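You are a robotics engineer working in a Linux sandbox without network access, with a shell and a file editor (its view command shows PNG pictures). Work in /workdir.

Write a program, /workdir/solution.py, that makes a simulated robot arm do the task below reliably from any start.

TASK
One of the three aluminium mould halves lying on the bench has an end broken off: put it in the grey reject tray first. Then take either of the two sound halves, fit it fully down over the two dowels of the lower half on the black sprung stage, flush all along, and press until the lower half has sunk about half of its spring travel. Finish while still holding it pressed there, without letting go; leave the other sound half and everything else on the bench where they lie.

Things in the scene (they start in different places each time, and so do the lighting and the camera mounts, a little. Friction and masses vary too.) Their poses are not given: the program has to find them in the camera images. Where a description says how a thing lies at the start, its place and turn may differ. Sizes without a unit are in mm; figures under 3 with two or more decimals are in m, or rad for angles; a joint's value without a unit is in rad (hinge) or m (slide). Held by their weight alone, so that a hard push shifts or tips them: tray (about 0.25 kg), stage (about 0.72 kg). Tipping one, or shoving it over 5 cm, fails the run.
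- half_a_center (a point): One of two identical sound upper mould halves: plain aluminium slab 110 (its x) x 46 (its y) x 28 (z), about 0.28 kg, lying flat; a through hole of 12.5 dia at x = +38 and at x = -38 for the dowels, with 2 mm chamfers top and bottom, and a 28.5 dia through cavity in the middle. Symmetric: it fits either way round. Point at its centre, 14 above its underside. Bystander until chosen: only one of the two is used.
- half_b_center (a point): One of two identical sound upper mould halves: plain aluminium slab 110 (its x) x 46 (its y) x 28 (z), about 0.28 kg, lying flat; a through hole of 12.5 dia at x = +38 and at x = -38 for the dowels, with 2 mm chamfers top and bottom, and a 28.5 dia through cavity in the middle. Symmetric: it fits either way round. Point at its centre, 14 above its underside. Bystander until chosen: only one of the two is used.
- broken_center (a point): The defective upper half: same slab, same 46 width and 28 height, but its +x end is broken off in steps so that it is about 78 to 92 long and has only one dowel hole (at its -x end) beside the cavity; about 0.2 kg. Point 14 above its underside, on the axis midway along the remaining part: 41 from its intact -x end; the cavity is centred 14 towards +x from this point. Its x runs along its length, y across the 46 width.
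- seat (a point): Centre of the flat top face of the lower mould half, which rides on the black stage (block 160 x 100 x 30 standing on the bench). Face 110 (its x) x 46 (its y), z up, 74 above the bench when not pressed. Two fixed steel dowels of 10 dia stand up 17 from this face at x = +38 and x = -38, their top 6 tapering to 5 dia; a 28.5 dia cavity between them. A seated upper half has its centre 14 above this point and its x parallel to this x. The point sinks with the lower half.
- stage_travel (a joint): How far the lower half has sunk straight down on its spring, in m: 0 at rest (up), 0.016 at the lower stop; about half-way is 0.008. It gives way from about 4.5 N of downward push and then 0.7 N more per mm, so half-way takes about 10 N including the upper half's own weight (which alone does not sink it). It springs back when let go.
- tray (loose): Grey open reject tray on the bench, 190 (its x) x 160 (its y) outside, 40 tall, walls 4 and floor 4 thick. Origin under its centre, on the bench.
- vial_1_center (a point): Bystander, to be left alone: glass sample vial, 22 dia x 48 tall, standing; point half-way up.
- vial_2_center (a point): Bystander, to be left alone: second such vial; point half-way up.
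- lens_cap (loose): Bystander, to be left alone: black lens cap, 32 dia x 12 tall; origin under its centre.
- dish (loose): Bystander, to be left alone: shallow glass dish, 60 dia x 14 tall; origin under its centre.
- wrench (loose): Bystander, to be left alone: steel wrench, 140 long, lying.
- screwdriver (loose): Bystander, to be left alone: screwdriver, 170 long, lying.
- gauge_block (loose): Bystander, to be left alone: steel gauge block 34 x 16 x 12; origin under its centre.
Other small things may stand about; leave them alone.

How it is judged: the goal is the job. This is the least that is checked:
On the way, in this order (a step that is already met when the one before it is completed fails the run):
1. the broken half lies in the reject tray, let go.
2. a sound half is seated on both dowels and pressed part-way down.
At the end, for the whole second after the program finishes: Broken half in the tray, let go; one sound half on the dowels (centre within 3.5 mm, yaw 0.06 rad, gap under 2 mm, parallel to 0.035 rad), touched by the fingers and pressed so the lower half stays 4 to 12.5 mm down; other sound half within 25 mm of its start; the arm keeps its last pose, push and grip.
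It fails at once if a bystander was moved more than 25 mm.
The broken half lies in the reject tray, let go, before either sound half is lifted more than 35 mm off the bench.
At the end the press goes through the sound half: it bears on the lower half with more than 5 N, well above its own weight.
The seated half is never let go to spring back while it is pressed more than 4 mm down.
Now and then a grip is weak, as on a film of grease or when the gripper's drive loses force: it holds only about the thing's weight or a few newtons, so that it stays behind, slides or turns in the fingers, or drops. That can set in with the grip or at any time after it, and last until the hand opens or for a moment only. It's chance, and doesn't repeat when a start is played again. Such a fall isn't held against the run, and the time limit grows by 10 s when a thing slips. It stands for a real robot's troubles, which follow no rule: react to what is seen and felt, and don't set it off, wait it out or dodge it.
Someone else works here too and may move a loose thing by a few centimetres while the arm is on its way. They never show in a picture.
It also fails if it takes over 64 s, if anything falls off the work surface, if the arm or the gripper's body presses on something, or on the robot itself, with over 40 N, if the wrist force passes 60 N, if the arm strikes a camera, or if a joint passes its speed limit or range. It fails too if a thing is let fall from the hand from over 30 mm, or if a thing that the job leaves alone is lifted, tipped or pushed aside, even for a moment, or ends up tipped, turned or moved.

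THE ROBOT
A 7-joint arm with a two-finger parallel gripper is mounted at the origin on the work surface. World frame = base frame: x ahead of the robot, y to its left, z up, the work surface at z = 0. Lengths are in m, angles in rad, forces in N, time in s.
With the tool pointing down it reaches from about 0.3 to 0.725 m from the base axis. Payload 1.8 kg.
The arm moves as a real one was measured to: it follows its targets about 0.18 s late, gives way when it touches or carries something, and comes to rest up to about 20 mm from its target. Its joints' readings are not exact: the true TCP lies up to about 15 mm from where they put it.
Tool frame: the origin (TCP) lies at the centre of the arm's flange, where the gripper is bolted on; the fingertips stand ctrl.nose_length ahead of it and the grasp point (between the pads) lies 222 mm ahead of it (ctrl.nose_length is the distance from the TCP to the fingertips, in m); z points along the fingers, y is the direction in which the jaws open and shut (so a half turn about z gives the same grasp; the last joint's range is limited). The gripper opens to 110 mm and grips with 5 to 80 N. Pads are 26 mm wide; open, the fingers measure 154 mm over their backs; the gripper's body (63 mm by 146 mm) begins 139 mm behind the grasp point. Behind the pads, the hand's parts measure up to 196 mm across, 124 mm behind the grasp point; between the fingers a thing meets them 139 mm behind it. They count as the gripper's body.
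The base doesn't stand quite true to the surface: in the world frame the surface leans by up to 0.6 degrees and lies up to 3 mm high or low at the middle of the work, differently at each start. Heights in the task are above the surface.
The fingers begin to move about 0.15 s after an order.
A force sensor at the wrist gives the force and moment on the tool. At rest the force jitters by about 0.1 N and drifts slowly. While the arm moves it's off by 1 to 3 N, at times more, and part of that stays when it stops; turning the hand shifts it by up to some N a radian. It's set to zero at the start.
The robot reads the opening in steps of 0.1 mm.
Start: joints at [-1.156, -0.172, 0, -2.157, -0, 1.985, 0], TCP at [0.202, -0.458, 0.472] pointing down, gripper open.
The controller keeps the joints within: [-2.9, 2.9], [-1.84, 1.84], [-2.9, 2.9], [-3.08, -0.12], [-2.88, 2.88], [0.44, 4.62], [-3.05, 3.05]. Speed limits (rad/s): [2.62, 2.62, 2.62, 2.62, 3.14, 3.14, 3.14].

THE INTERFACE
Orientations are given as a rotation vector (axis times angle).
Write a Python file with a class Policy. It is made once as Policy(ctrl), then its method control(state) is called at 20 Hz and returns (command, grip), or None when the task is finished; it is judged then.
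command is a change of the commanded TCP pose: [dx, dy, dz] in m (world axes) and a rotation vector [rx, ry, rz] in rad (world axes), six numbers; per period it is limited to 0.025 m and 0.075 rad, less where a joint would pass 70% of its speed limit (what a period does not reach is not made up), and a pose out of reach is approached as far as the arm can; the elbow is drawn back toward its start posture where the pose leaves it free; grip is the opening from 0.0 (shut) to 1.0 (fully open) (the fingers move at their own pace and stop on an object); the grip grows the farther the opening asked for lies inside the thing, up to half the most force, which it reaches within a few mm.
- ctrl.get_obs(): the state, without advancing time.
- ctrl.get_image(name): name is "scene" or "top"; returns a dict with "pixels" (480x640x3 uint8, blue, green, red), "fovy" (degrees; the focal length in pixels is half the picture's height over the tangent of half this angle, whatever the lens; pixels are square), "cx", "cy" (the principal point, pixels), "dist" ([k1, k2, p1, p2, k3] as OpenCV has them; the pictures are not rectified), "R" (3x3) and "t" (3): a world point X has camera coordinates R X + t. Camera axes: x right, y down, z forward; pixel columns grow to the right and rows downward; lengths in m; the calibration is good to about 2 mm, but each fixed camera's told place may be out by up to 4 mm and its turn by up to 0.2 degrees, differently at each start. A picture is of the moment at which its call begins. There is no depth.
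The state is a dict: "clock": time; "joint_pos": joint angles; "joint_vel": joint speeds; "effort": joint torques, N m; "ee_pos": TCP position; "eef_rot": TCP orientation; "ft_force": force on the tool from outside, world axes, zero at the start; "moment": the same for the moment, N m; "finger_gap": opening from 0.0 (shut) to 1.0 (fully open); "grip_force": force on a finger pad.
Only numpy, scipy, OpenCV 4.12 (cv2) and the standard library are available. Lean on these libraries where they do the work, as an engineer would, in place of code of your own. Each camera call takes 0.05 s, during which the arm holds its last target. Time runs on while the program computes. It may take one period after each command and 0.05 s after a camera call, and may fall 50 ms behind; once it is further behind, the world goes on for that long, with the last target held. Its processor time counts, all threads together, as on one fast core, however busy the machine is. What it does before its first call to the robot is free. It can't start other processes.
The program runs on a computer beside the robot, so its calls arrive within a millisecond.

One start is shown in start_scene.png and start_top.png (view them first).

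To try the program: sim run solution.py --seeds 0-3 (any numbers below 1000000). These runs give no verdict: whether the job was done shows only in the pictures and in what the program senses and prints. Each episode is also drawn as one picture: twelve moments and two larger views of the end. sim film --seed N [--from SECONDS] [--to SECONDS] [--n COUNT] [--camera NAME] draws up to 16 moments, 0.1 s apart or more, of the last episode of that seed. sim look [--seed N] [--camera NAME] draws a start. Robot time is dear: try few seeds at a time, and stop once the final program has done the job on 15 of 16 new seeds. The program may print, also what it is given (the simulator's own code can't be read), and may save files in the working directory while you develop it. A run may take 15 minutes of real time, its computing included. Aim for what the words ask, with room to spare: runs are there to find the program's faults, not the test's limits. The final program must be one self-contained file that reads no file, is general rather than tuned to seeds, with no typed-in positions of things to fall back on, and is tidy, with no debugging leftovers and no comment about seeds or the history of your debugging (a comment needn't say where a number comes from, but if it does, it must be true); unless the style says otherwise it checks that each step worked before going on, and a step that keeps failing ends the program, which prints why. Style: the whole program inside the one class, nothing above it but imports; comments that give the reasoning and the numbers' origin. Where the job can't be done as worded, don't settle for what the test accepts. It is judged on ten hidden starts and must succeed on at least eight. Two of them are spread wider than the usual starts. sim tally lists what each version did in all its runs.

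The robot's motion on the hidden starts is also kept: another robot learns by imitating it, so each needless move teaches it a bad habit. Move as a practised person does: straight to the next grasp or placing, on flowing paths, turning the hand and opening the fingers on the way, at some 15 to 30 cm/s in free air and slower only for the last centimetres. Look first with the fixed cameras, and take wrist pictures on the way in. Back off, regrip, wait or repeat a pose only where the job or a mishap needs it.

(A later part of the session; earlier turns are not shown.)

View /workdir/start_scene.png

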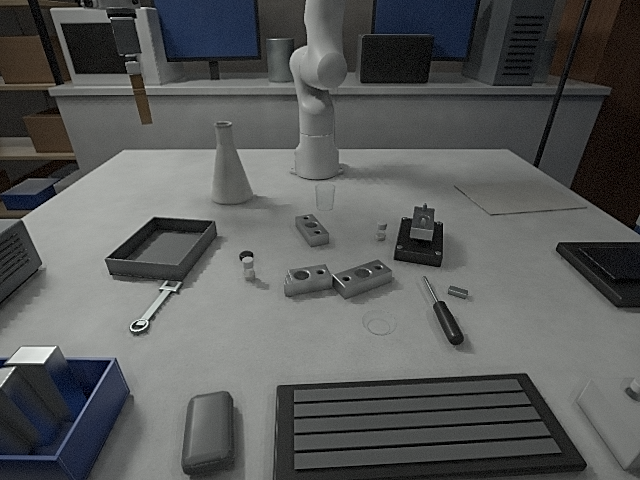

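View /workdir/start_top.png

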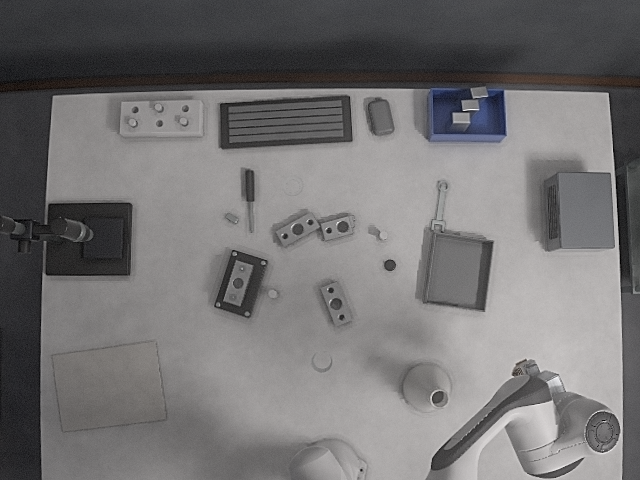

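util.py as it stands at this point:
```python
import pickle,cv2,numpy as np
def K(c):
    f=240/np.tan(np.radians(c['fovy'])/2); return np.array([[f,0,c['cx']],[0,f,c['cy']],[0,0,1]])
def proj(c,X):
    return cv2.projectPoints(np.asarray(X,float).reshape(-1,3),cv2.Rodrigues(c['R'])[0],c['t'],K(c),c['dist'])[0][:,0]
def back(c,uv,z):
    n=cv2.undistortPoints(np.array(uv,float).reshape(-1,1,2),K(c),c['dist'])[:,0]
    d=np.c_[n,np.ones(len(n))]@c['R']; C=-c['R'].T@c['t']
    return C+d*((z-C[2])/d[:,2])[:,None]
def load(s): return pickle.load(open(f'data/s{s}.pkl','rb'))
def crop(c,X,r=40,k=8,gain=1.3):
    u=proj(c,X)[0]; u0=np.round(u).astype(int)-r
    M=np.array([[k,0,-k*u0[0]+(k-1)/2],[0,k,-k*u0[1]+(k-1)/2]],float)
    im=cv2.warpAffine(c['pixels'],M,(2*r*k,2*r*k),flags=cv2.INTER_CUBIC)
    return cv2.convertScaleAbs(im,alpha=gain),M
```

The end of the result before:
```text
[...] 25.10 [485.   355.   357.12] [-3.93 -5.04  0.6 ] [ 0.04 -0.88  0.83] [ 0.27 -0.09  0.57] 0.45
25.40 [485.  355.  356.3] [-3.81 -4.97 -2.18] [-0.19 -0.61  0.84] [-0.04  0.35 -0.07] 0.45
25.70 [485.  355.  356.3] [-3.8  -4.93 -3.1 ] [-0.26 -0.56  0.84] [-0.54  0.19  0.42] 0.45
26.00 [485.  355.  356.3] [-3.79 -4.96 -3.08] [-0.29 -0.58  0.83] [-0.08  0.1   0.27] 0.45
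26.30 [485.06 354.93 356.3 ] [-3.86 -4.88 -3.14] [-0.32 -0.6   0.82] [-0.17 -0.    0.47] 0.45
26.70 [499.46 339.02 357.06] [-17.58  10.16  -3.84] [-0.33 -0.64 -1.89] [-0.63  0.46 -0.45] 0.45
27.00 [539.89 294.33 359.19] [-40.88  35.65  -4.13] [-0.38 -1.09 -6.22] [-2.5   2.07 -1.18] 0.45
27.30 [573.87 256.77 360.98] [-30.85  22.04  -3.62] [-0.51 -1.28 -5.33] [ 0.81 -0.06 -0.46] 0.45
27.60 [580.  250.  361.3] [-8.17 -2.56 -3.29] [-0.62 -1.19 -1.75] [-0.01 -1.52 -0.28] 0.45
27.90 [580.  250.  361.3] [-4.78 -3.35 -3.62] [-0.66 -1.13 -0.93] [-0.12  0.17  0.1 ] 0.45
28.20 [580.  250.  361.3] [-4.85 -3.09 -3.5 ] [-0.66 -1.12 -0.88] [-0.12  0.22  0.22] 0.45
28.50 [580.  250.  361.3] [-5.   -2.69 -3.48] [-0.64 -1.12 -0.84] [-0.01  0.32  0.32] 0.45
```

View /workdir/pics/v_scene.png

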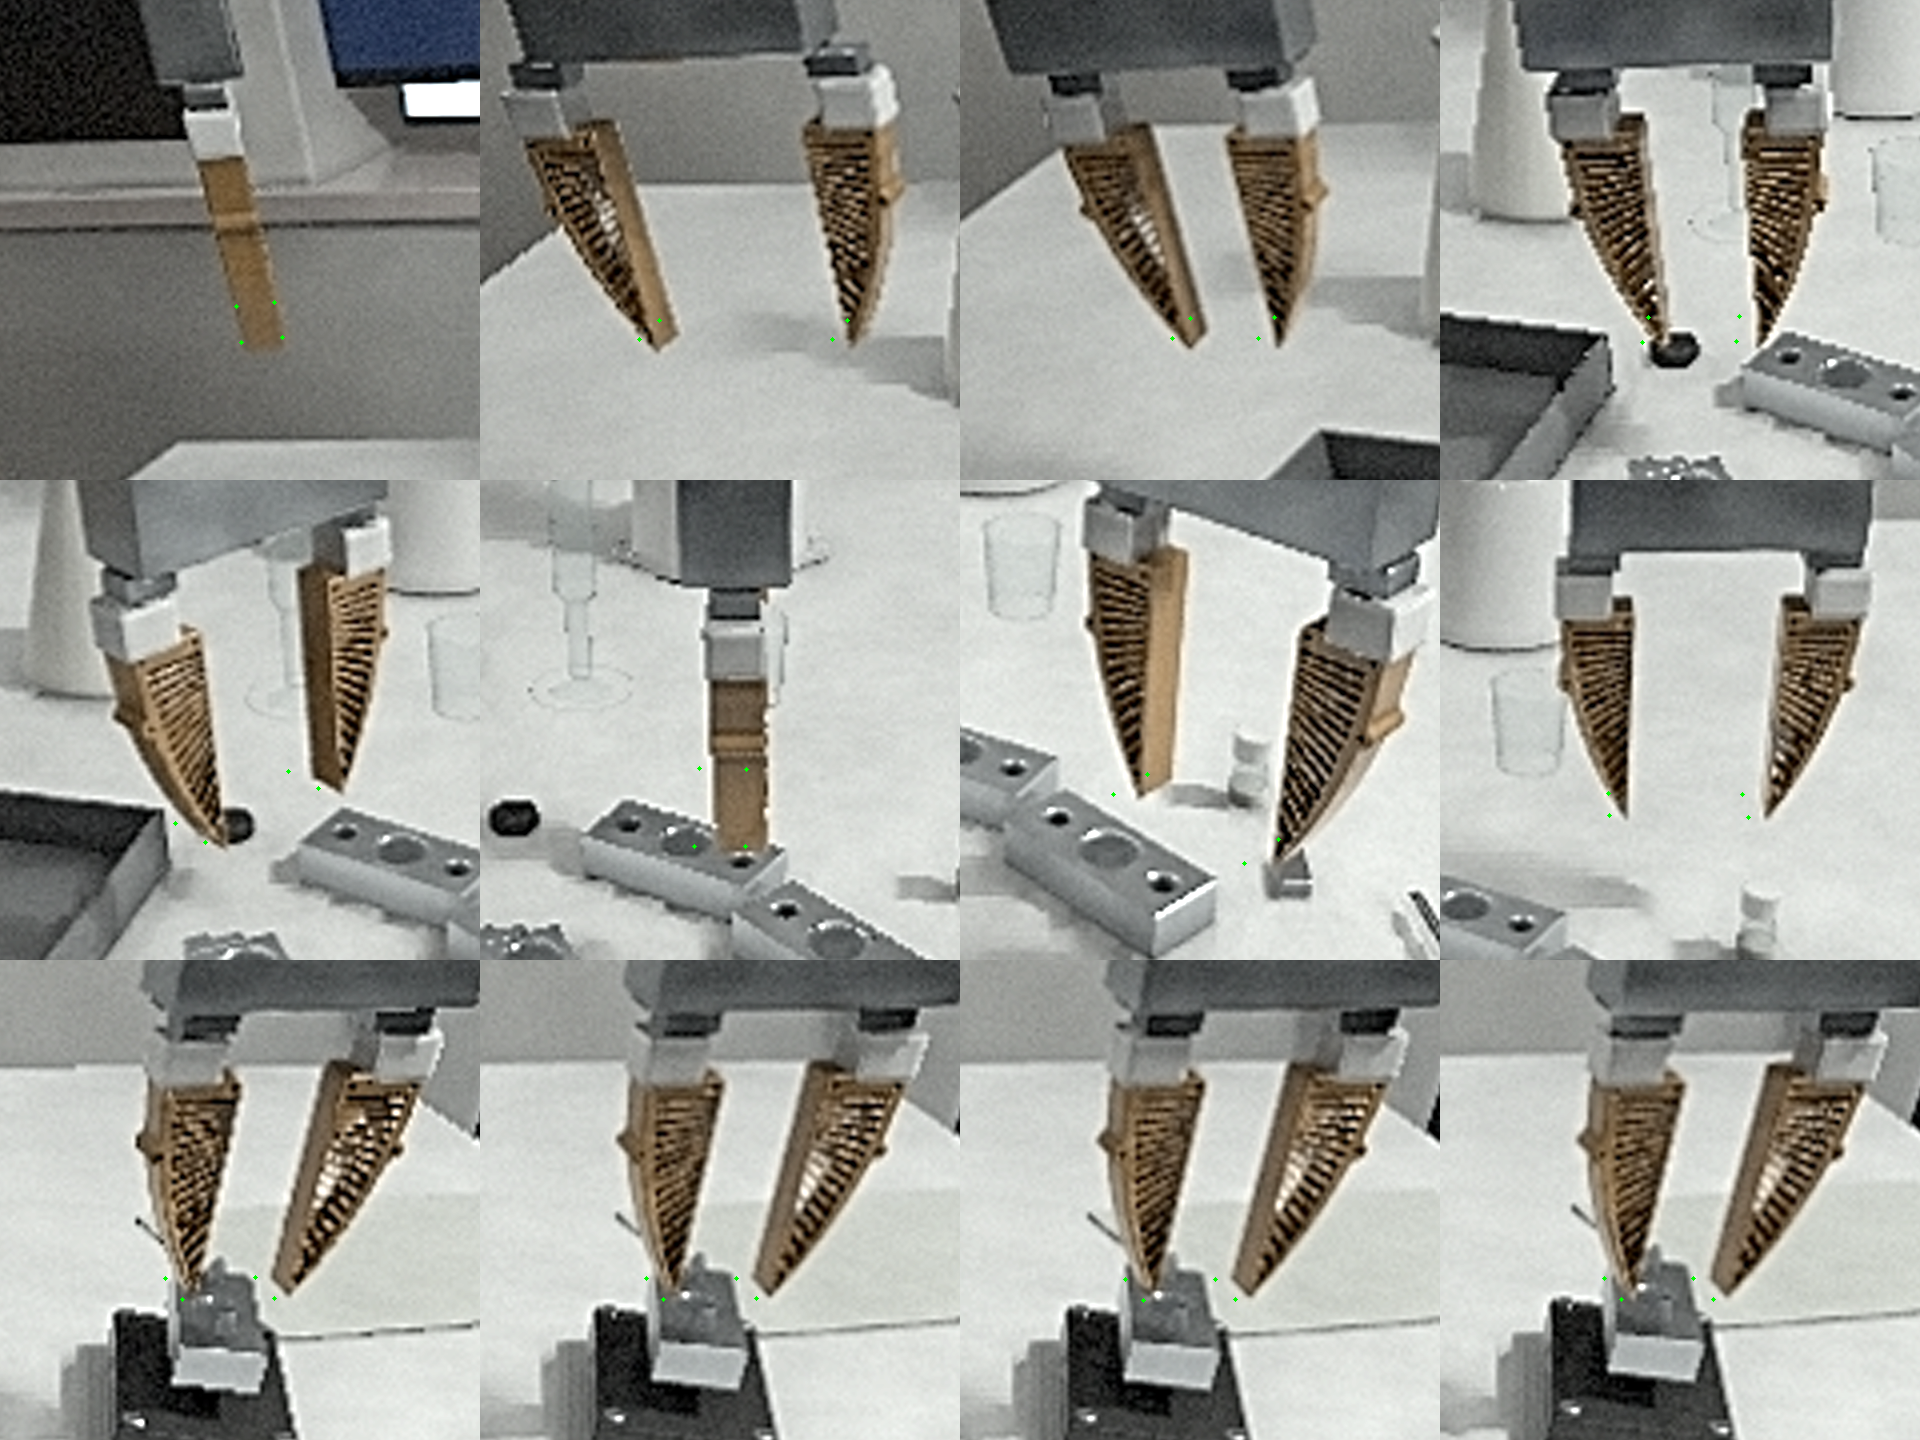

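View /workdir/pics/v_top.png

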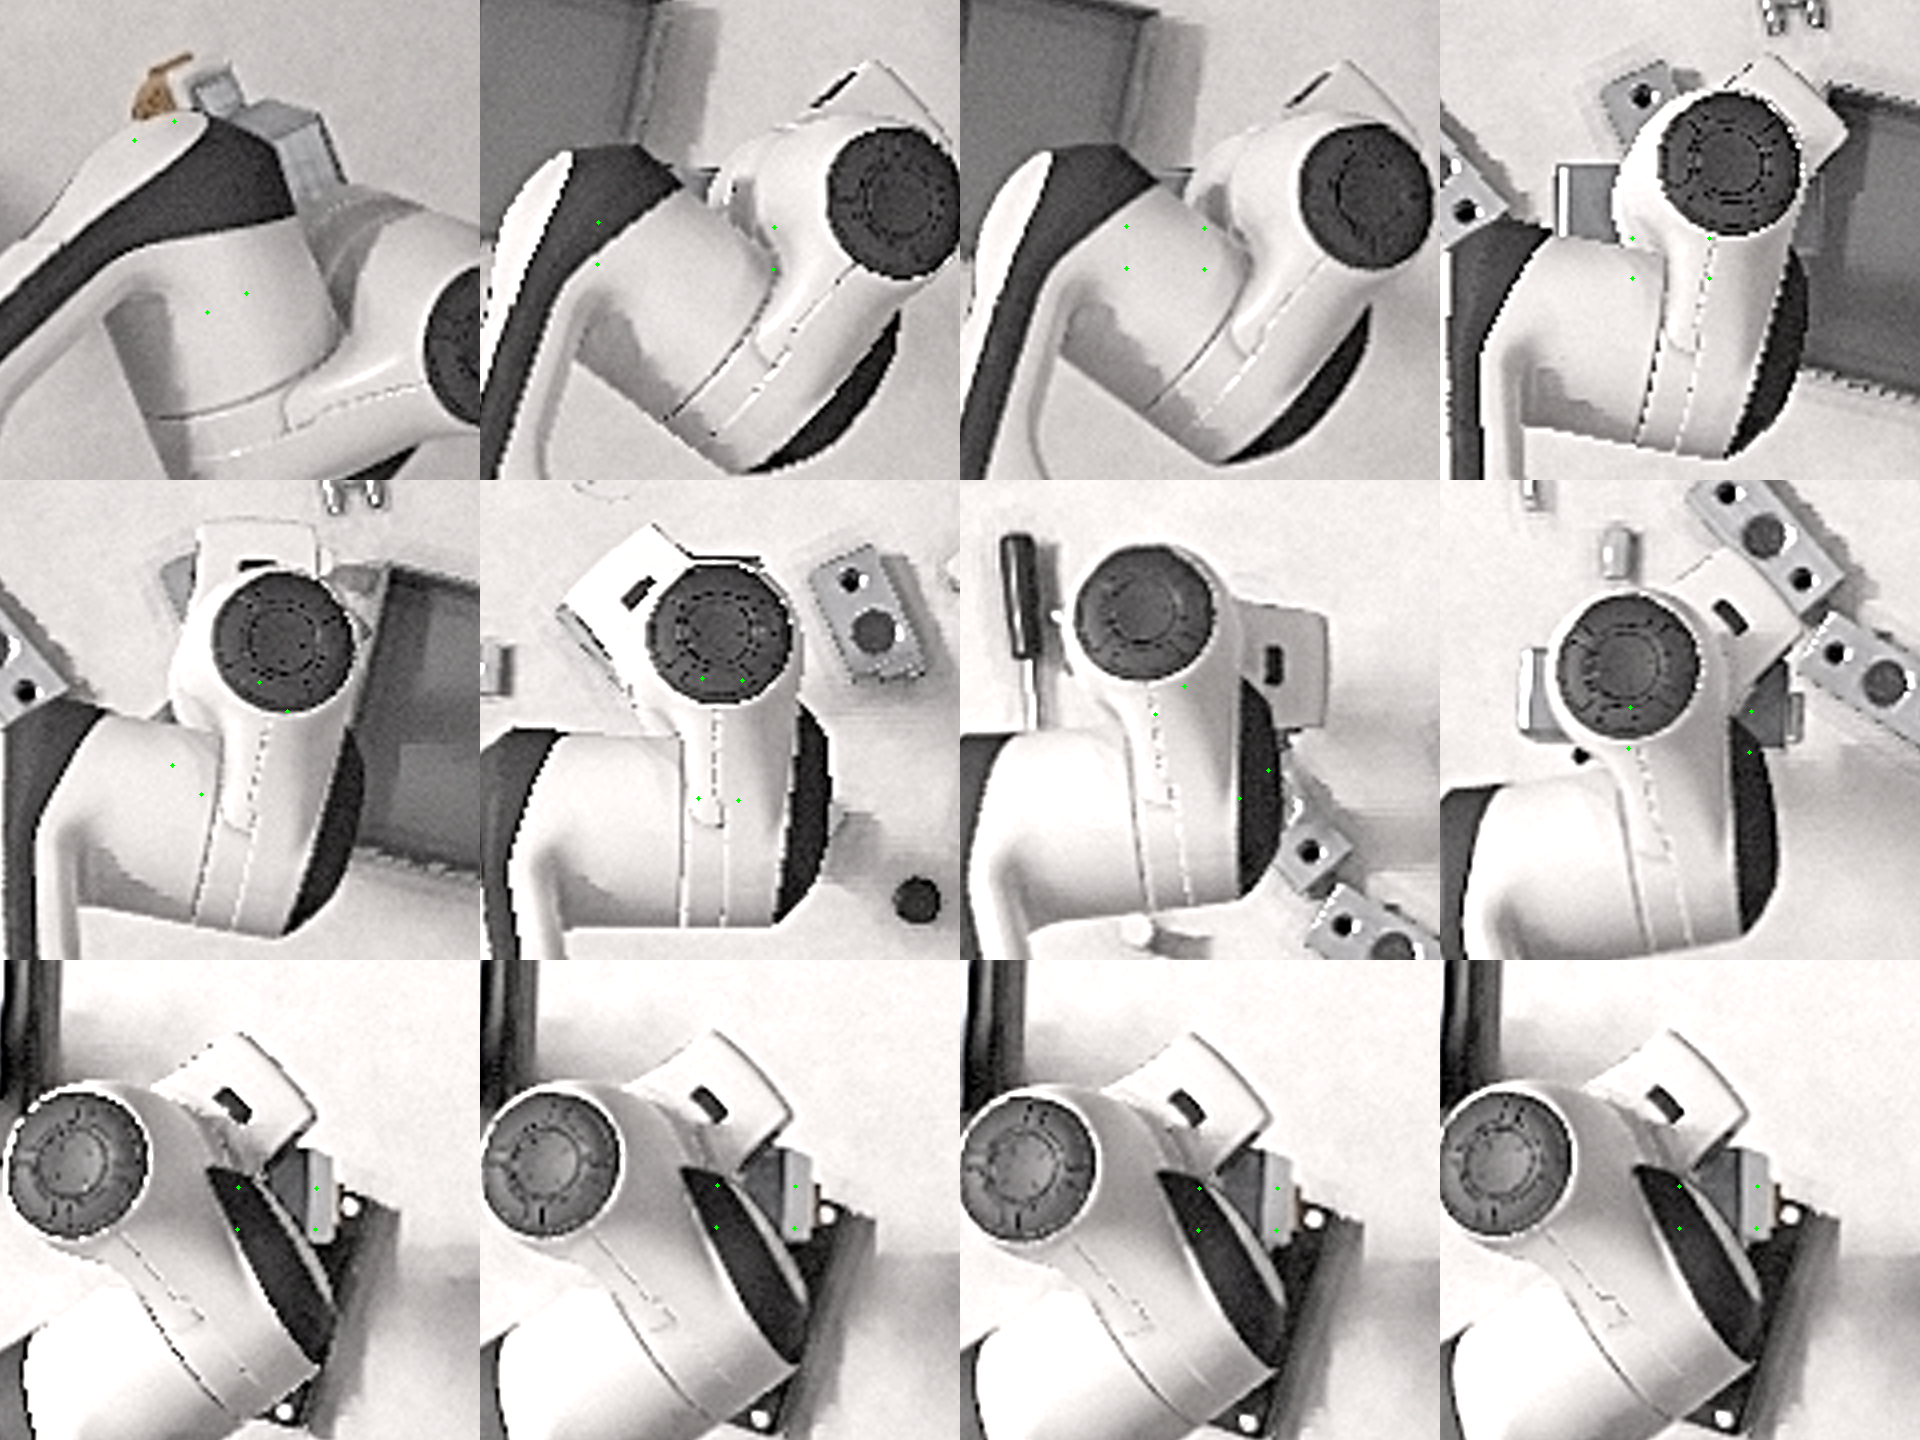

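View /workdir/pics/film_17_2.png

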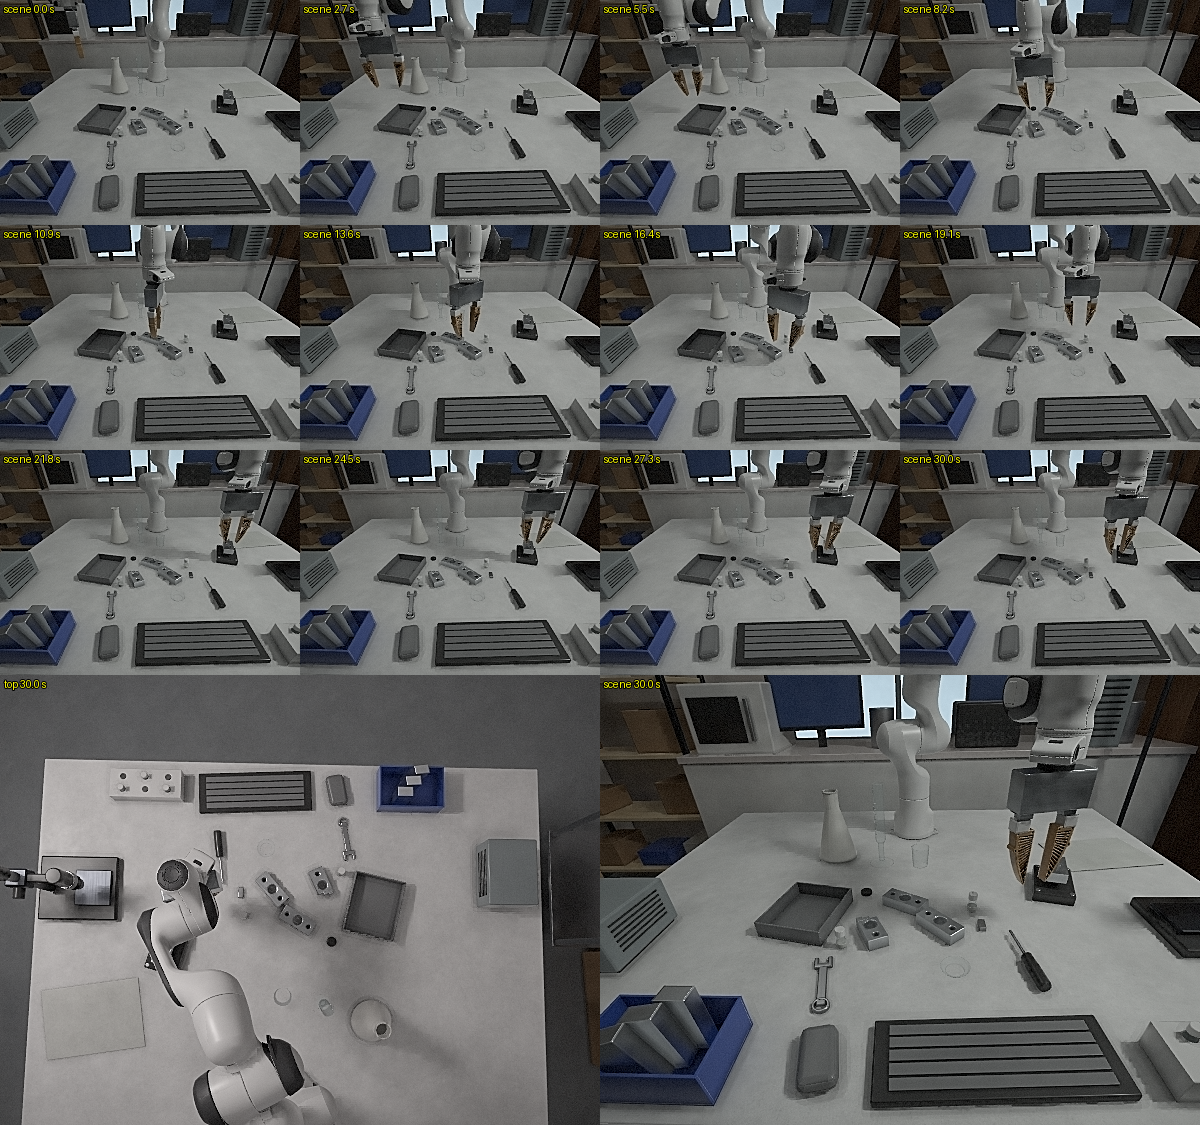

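```bash
cd /workdir; cat > v2.py <<'E'
from util import *
def rect(c,z,x0,x1,y0,y1,res):
    X,Y=np.meshgrid(np.arange(x1,x0,-res),np.arange(y1,y0,-res),indexing='ij')
    uv=proj(c,np.c_[X.ravel(),Y.ravel(),np.full(X.size,z)]).reshape(*X.shape,2).astype(np.float32)
    return cv2.remap(c['pixels'],uv,None,cv2.INTER_CUBIC)
out=[]
for s in (0,4,7,13,14,10):
    d=load(s)
    out.append(np.hstack([cv2.convertScaleAbs(rect(d[k][0],.028,.38,.76,-.42,.42,.00125),alpha=1.4) for k in('top','scene')]))
cv2.imwrite('pics/a.png',np.vstack(out))
out=[]
for s in range(12):
    d=load(s);c=d['top'][0]
    g=cv2.blur(c['pixels'][:,:,1].astype(np.float32),(35,45))[200:350,140:510]; y,x=np.unravel_index(g.argmin(),g.shape)
    g=cv2.blur((c['pixels'][:,:,1]<50).astype(np.float32),(45,65))[200:350,140:510]; y,x=np.unravel_index(g.argmax(),g.shape)
    X=back(c,[[x+140,y+200]],.05)
    out.append(np.vstack([crop(d[k][0],X,40,4,1.6)[0] for k in('top','scene')]))
cv2.imwrite('pics/b.png',np.vstack([np.hstack(out[:6]),np.hstack(out[6:])]))
E
python3 v2.py
```

View /workdir/pics/a.png

View /workdir/pics/b.png

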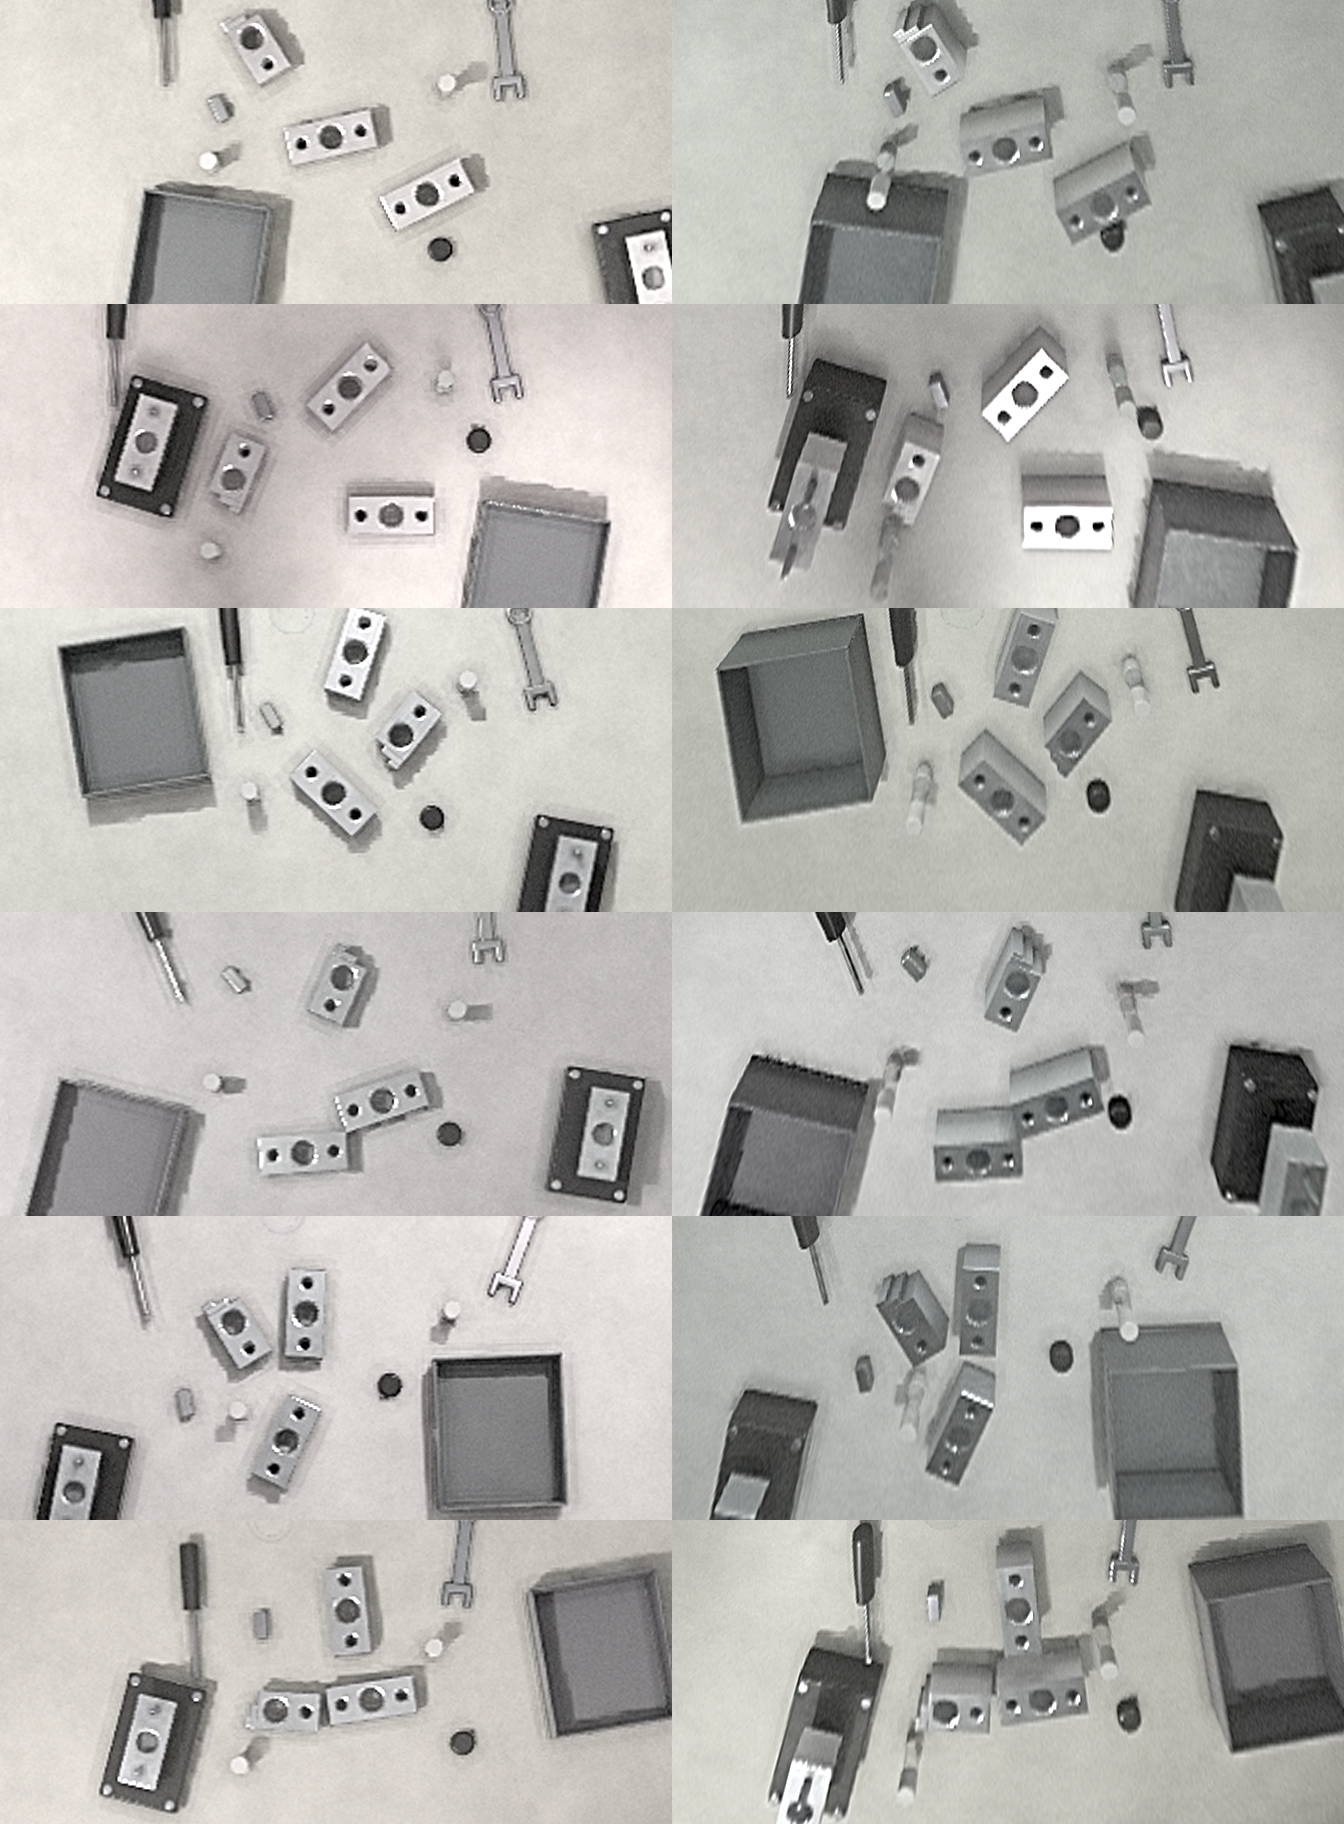

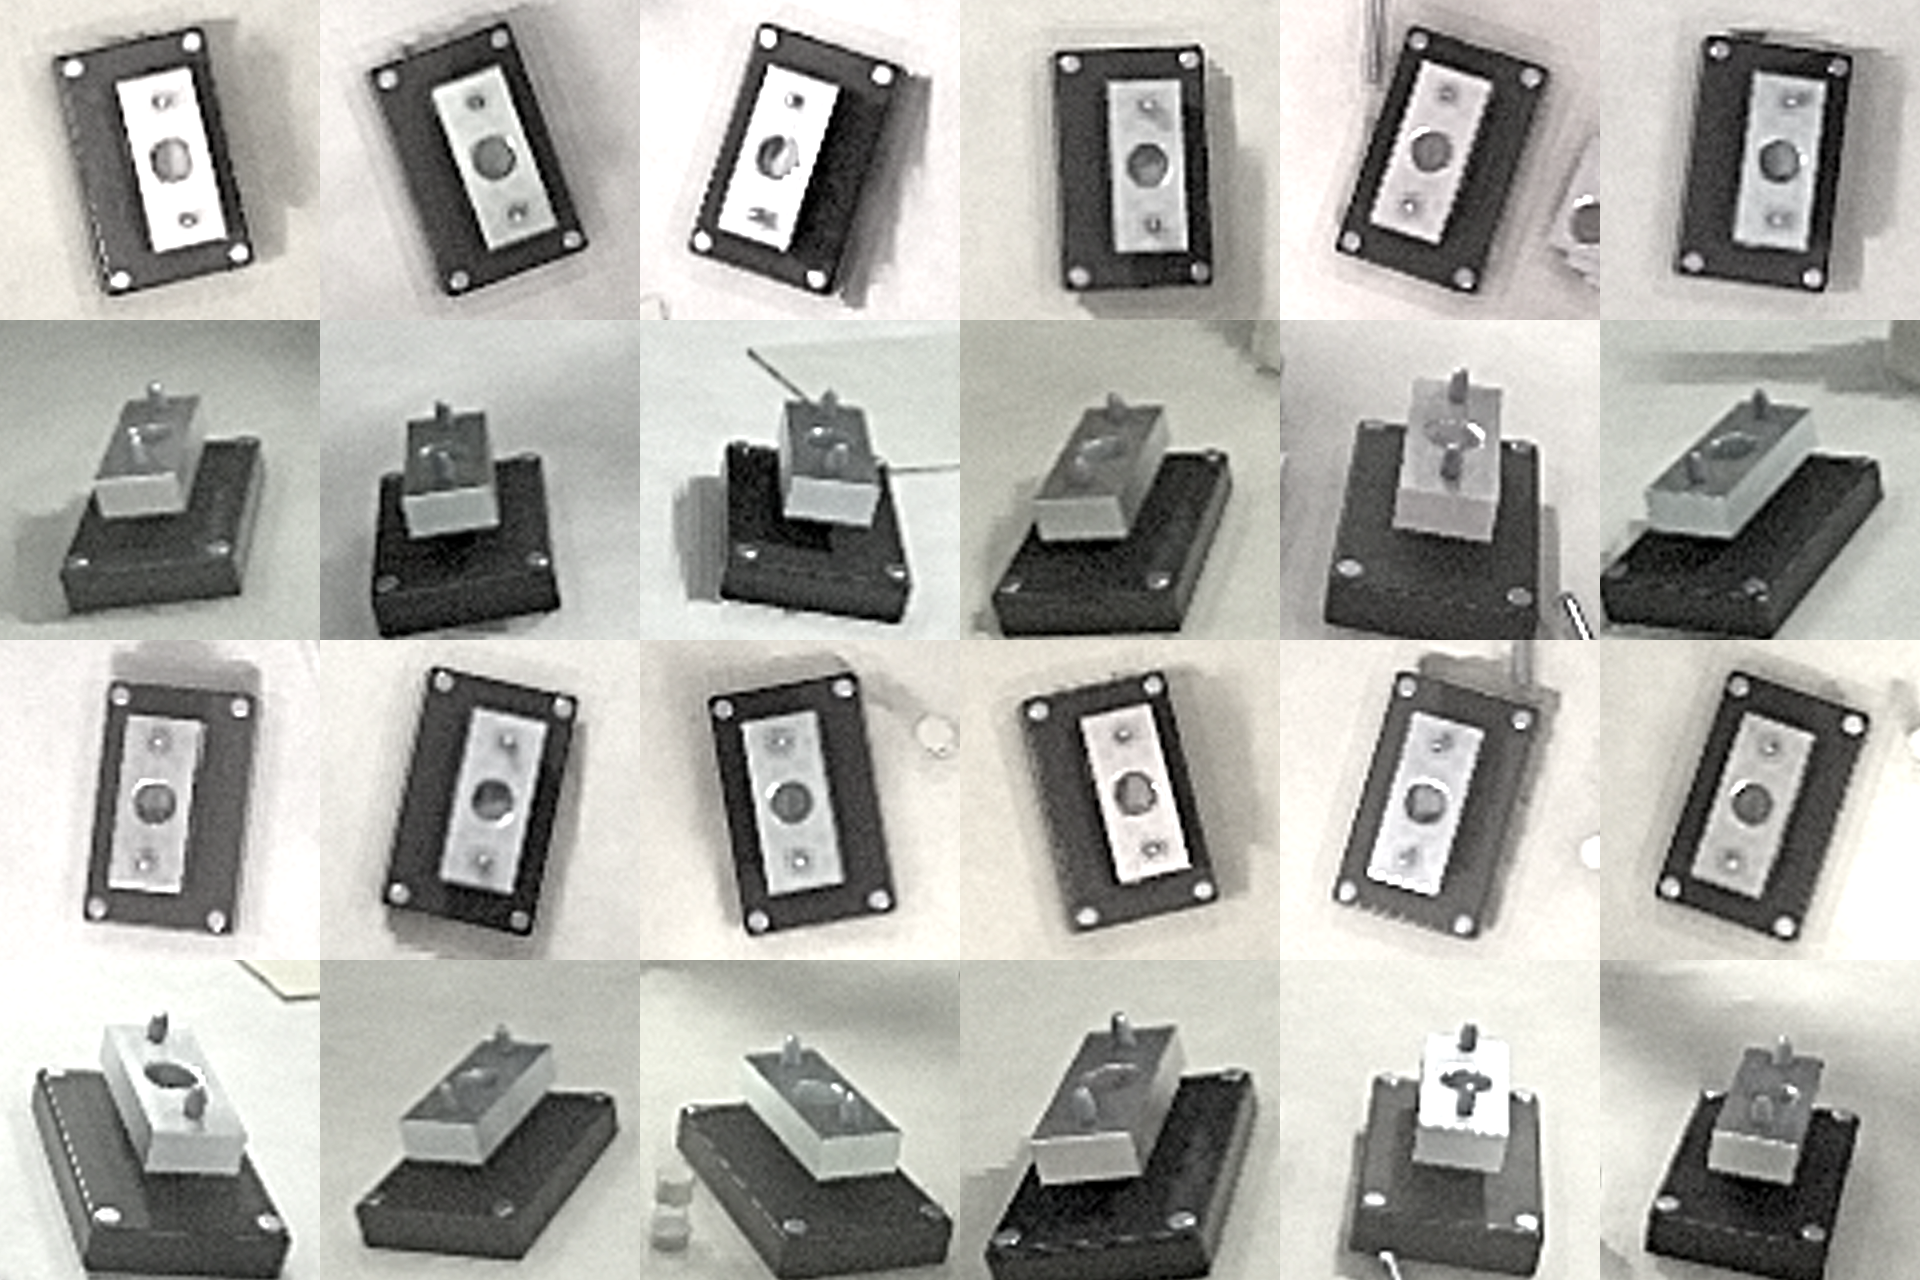

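```bash
cd /workdir; cat > v3.py <<'E'
from util import *
from scipy.spatial.transform import Rotation as Ro
log,ims=pickle.load(open('data/exp1.pkl','rb'))
def fk(q):
    T=np.eye(4);out=[]
    for a,d,al,t in zip([0,0,0,.0825,-.0825,0,.088],[.333,0,.316,0,.384,0,.107],np.array([0,-1,1,1,-1,1,1])*np.pi/2,q):
        c,s,ca,sa=np.cos(t),np.sin(t),np.cos(al),np.sin(al)
        T=T@[[c,-s,0,a],[s*ca,c*ca,-sa,-sa*d],[s*sa,c*sa,ca,ca*d],[0,0,0,1]];out.append(T)
    return out
for f in ims[:5]:
    st=f['st'];T=fk(st['joint_pos'])[-1]; print(T[:3,3]-st['ee_pos'],(Ro.from_matrix(T[:3,:3]).inv()*Ro.from_rotvec(st['eef_rot'])).as_rotvec())
# finger side face rectified into the tool's y-z plane
out=[]
for i,dy in((7,-.009),(3,-.012),(1,-.011)):
    f=ims[i];st=f['st'];R=Ro.from_rotvec(st['eef_rot']).as_matrix(); p=st['ee_pos']
    Z,Y=np.meshgrid(np.arange(.06,.26,.00025),np.arange(-.01,.11,.00025),indexing='ij')
    X=p+np.c_[np.full(Z.size,.013),Y.ravel()+dy+st['finger_gap']*.055-.02,Z.ravel()]@R.T
    uv=proj(f['scene'],X).reshape(*Z.shape,2).astype(np.float32)
    im=cv2.convertScaleAbs(cv2.remap(f['scene']['pixels'],uv,None,cv2.INTER_CUBIC),alpha=1.5)
    out.append(im)
    if i==7:
        o=im.astype(int); out.append(cv2.cvtColor(np.clip((o[...,2]-o[...,0])*2.5+40,0,255).astype(np.uint8),8))
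cv2.imwrite('pics/a.png',np.hstack(out))
E
python3 v3.py
```

View /workdir/pics/a.png

```text
[-3.33066907e-16 -5.55111512e-17  1.11022302e-16] [ 2.27118671e-15 -4.98732999e-16 -4.47663265e-16]
[-1.66533454e-16 -1.66533454e-16 -5.55111512e-17] [ 8.68115597e-16  1.24985471e-15 -3.13486894e-17]
[-1.11022302e-16 -2.77555756e-16 -1.11022302e-16] [1.24921774e-15 1.11638942e-15 2.24873695e-16]
[-1.11022302e-16 -2.91433544e-16 -1.11022302e-16] [1.61151745e-15 4.22445824e-16 1.57737864e-16]
[-1.11022302e-16 -3.05311332e-16  5.55111512e-17] [4.64472211e-16 1.19435711e-15 4.35605328e-16]
```

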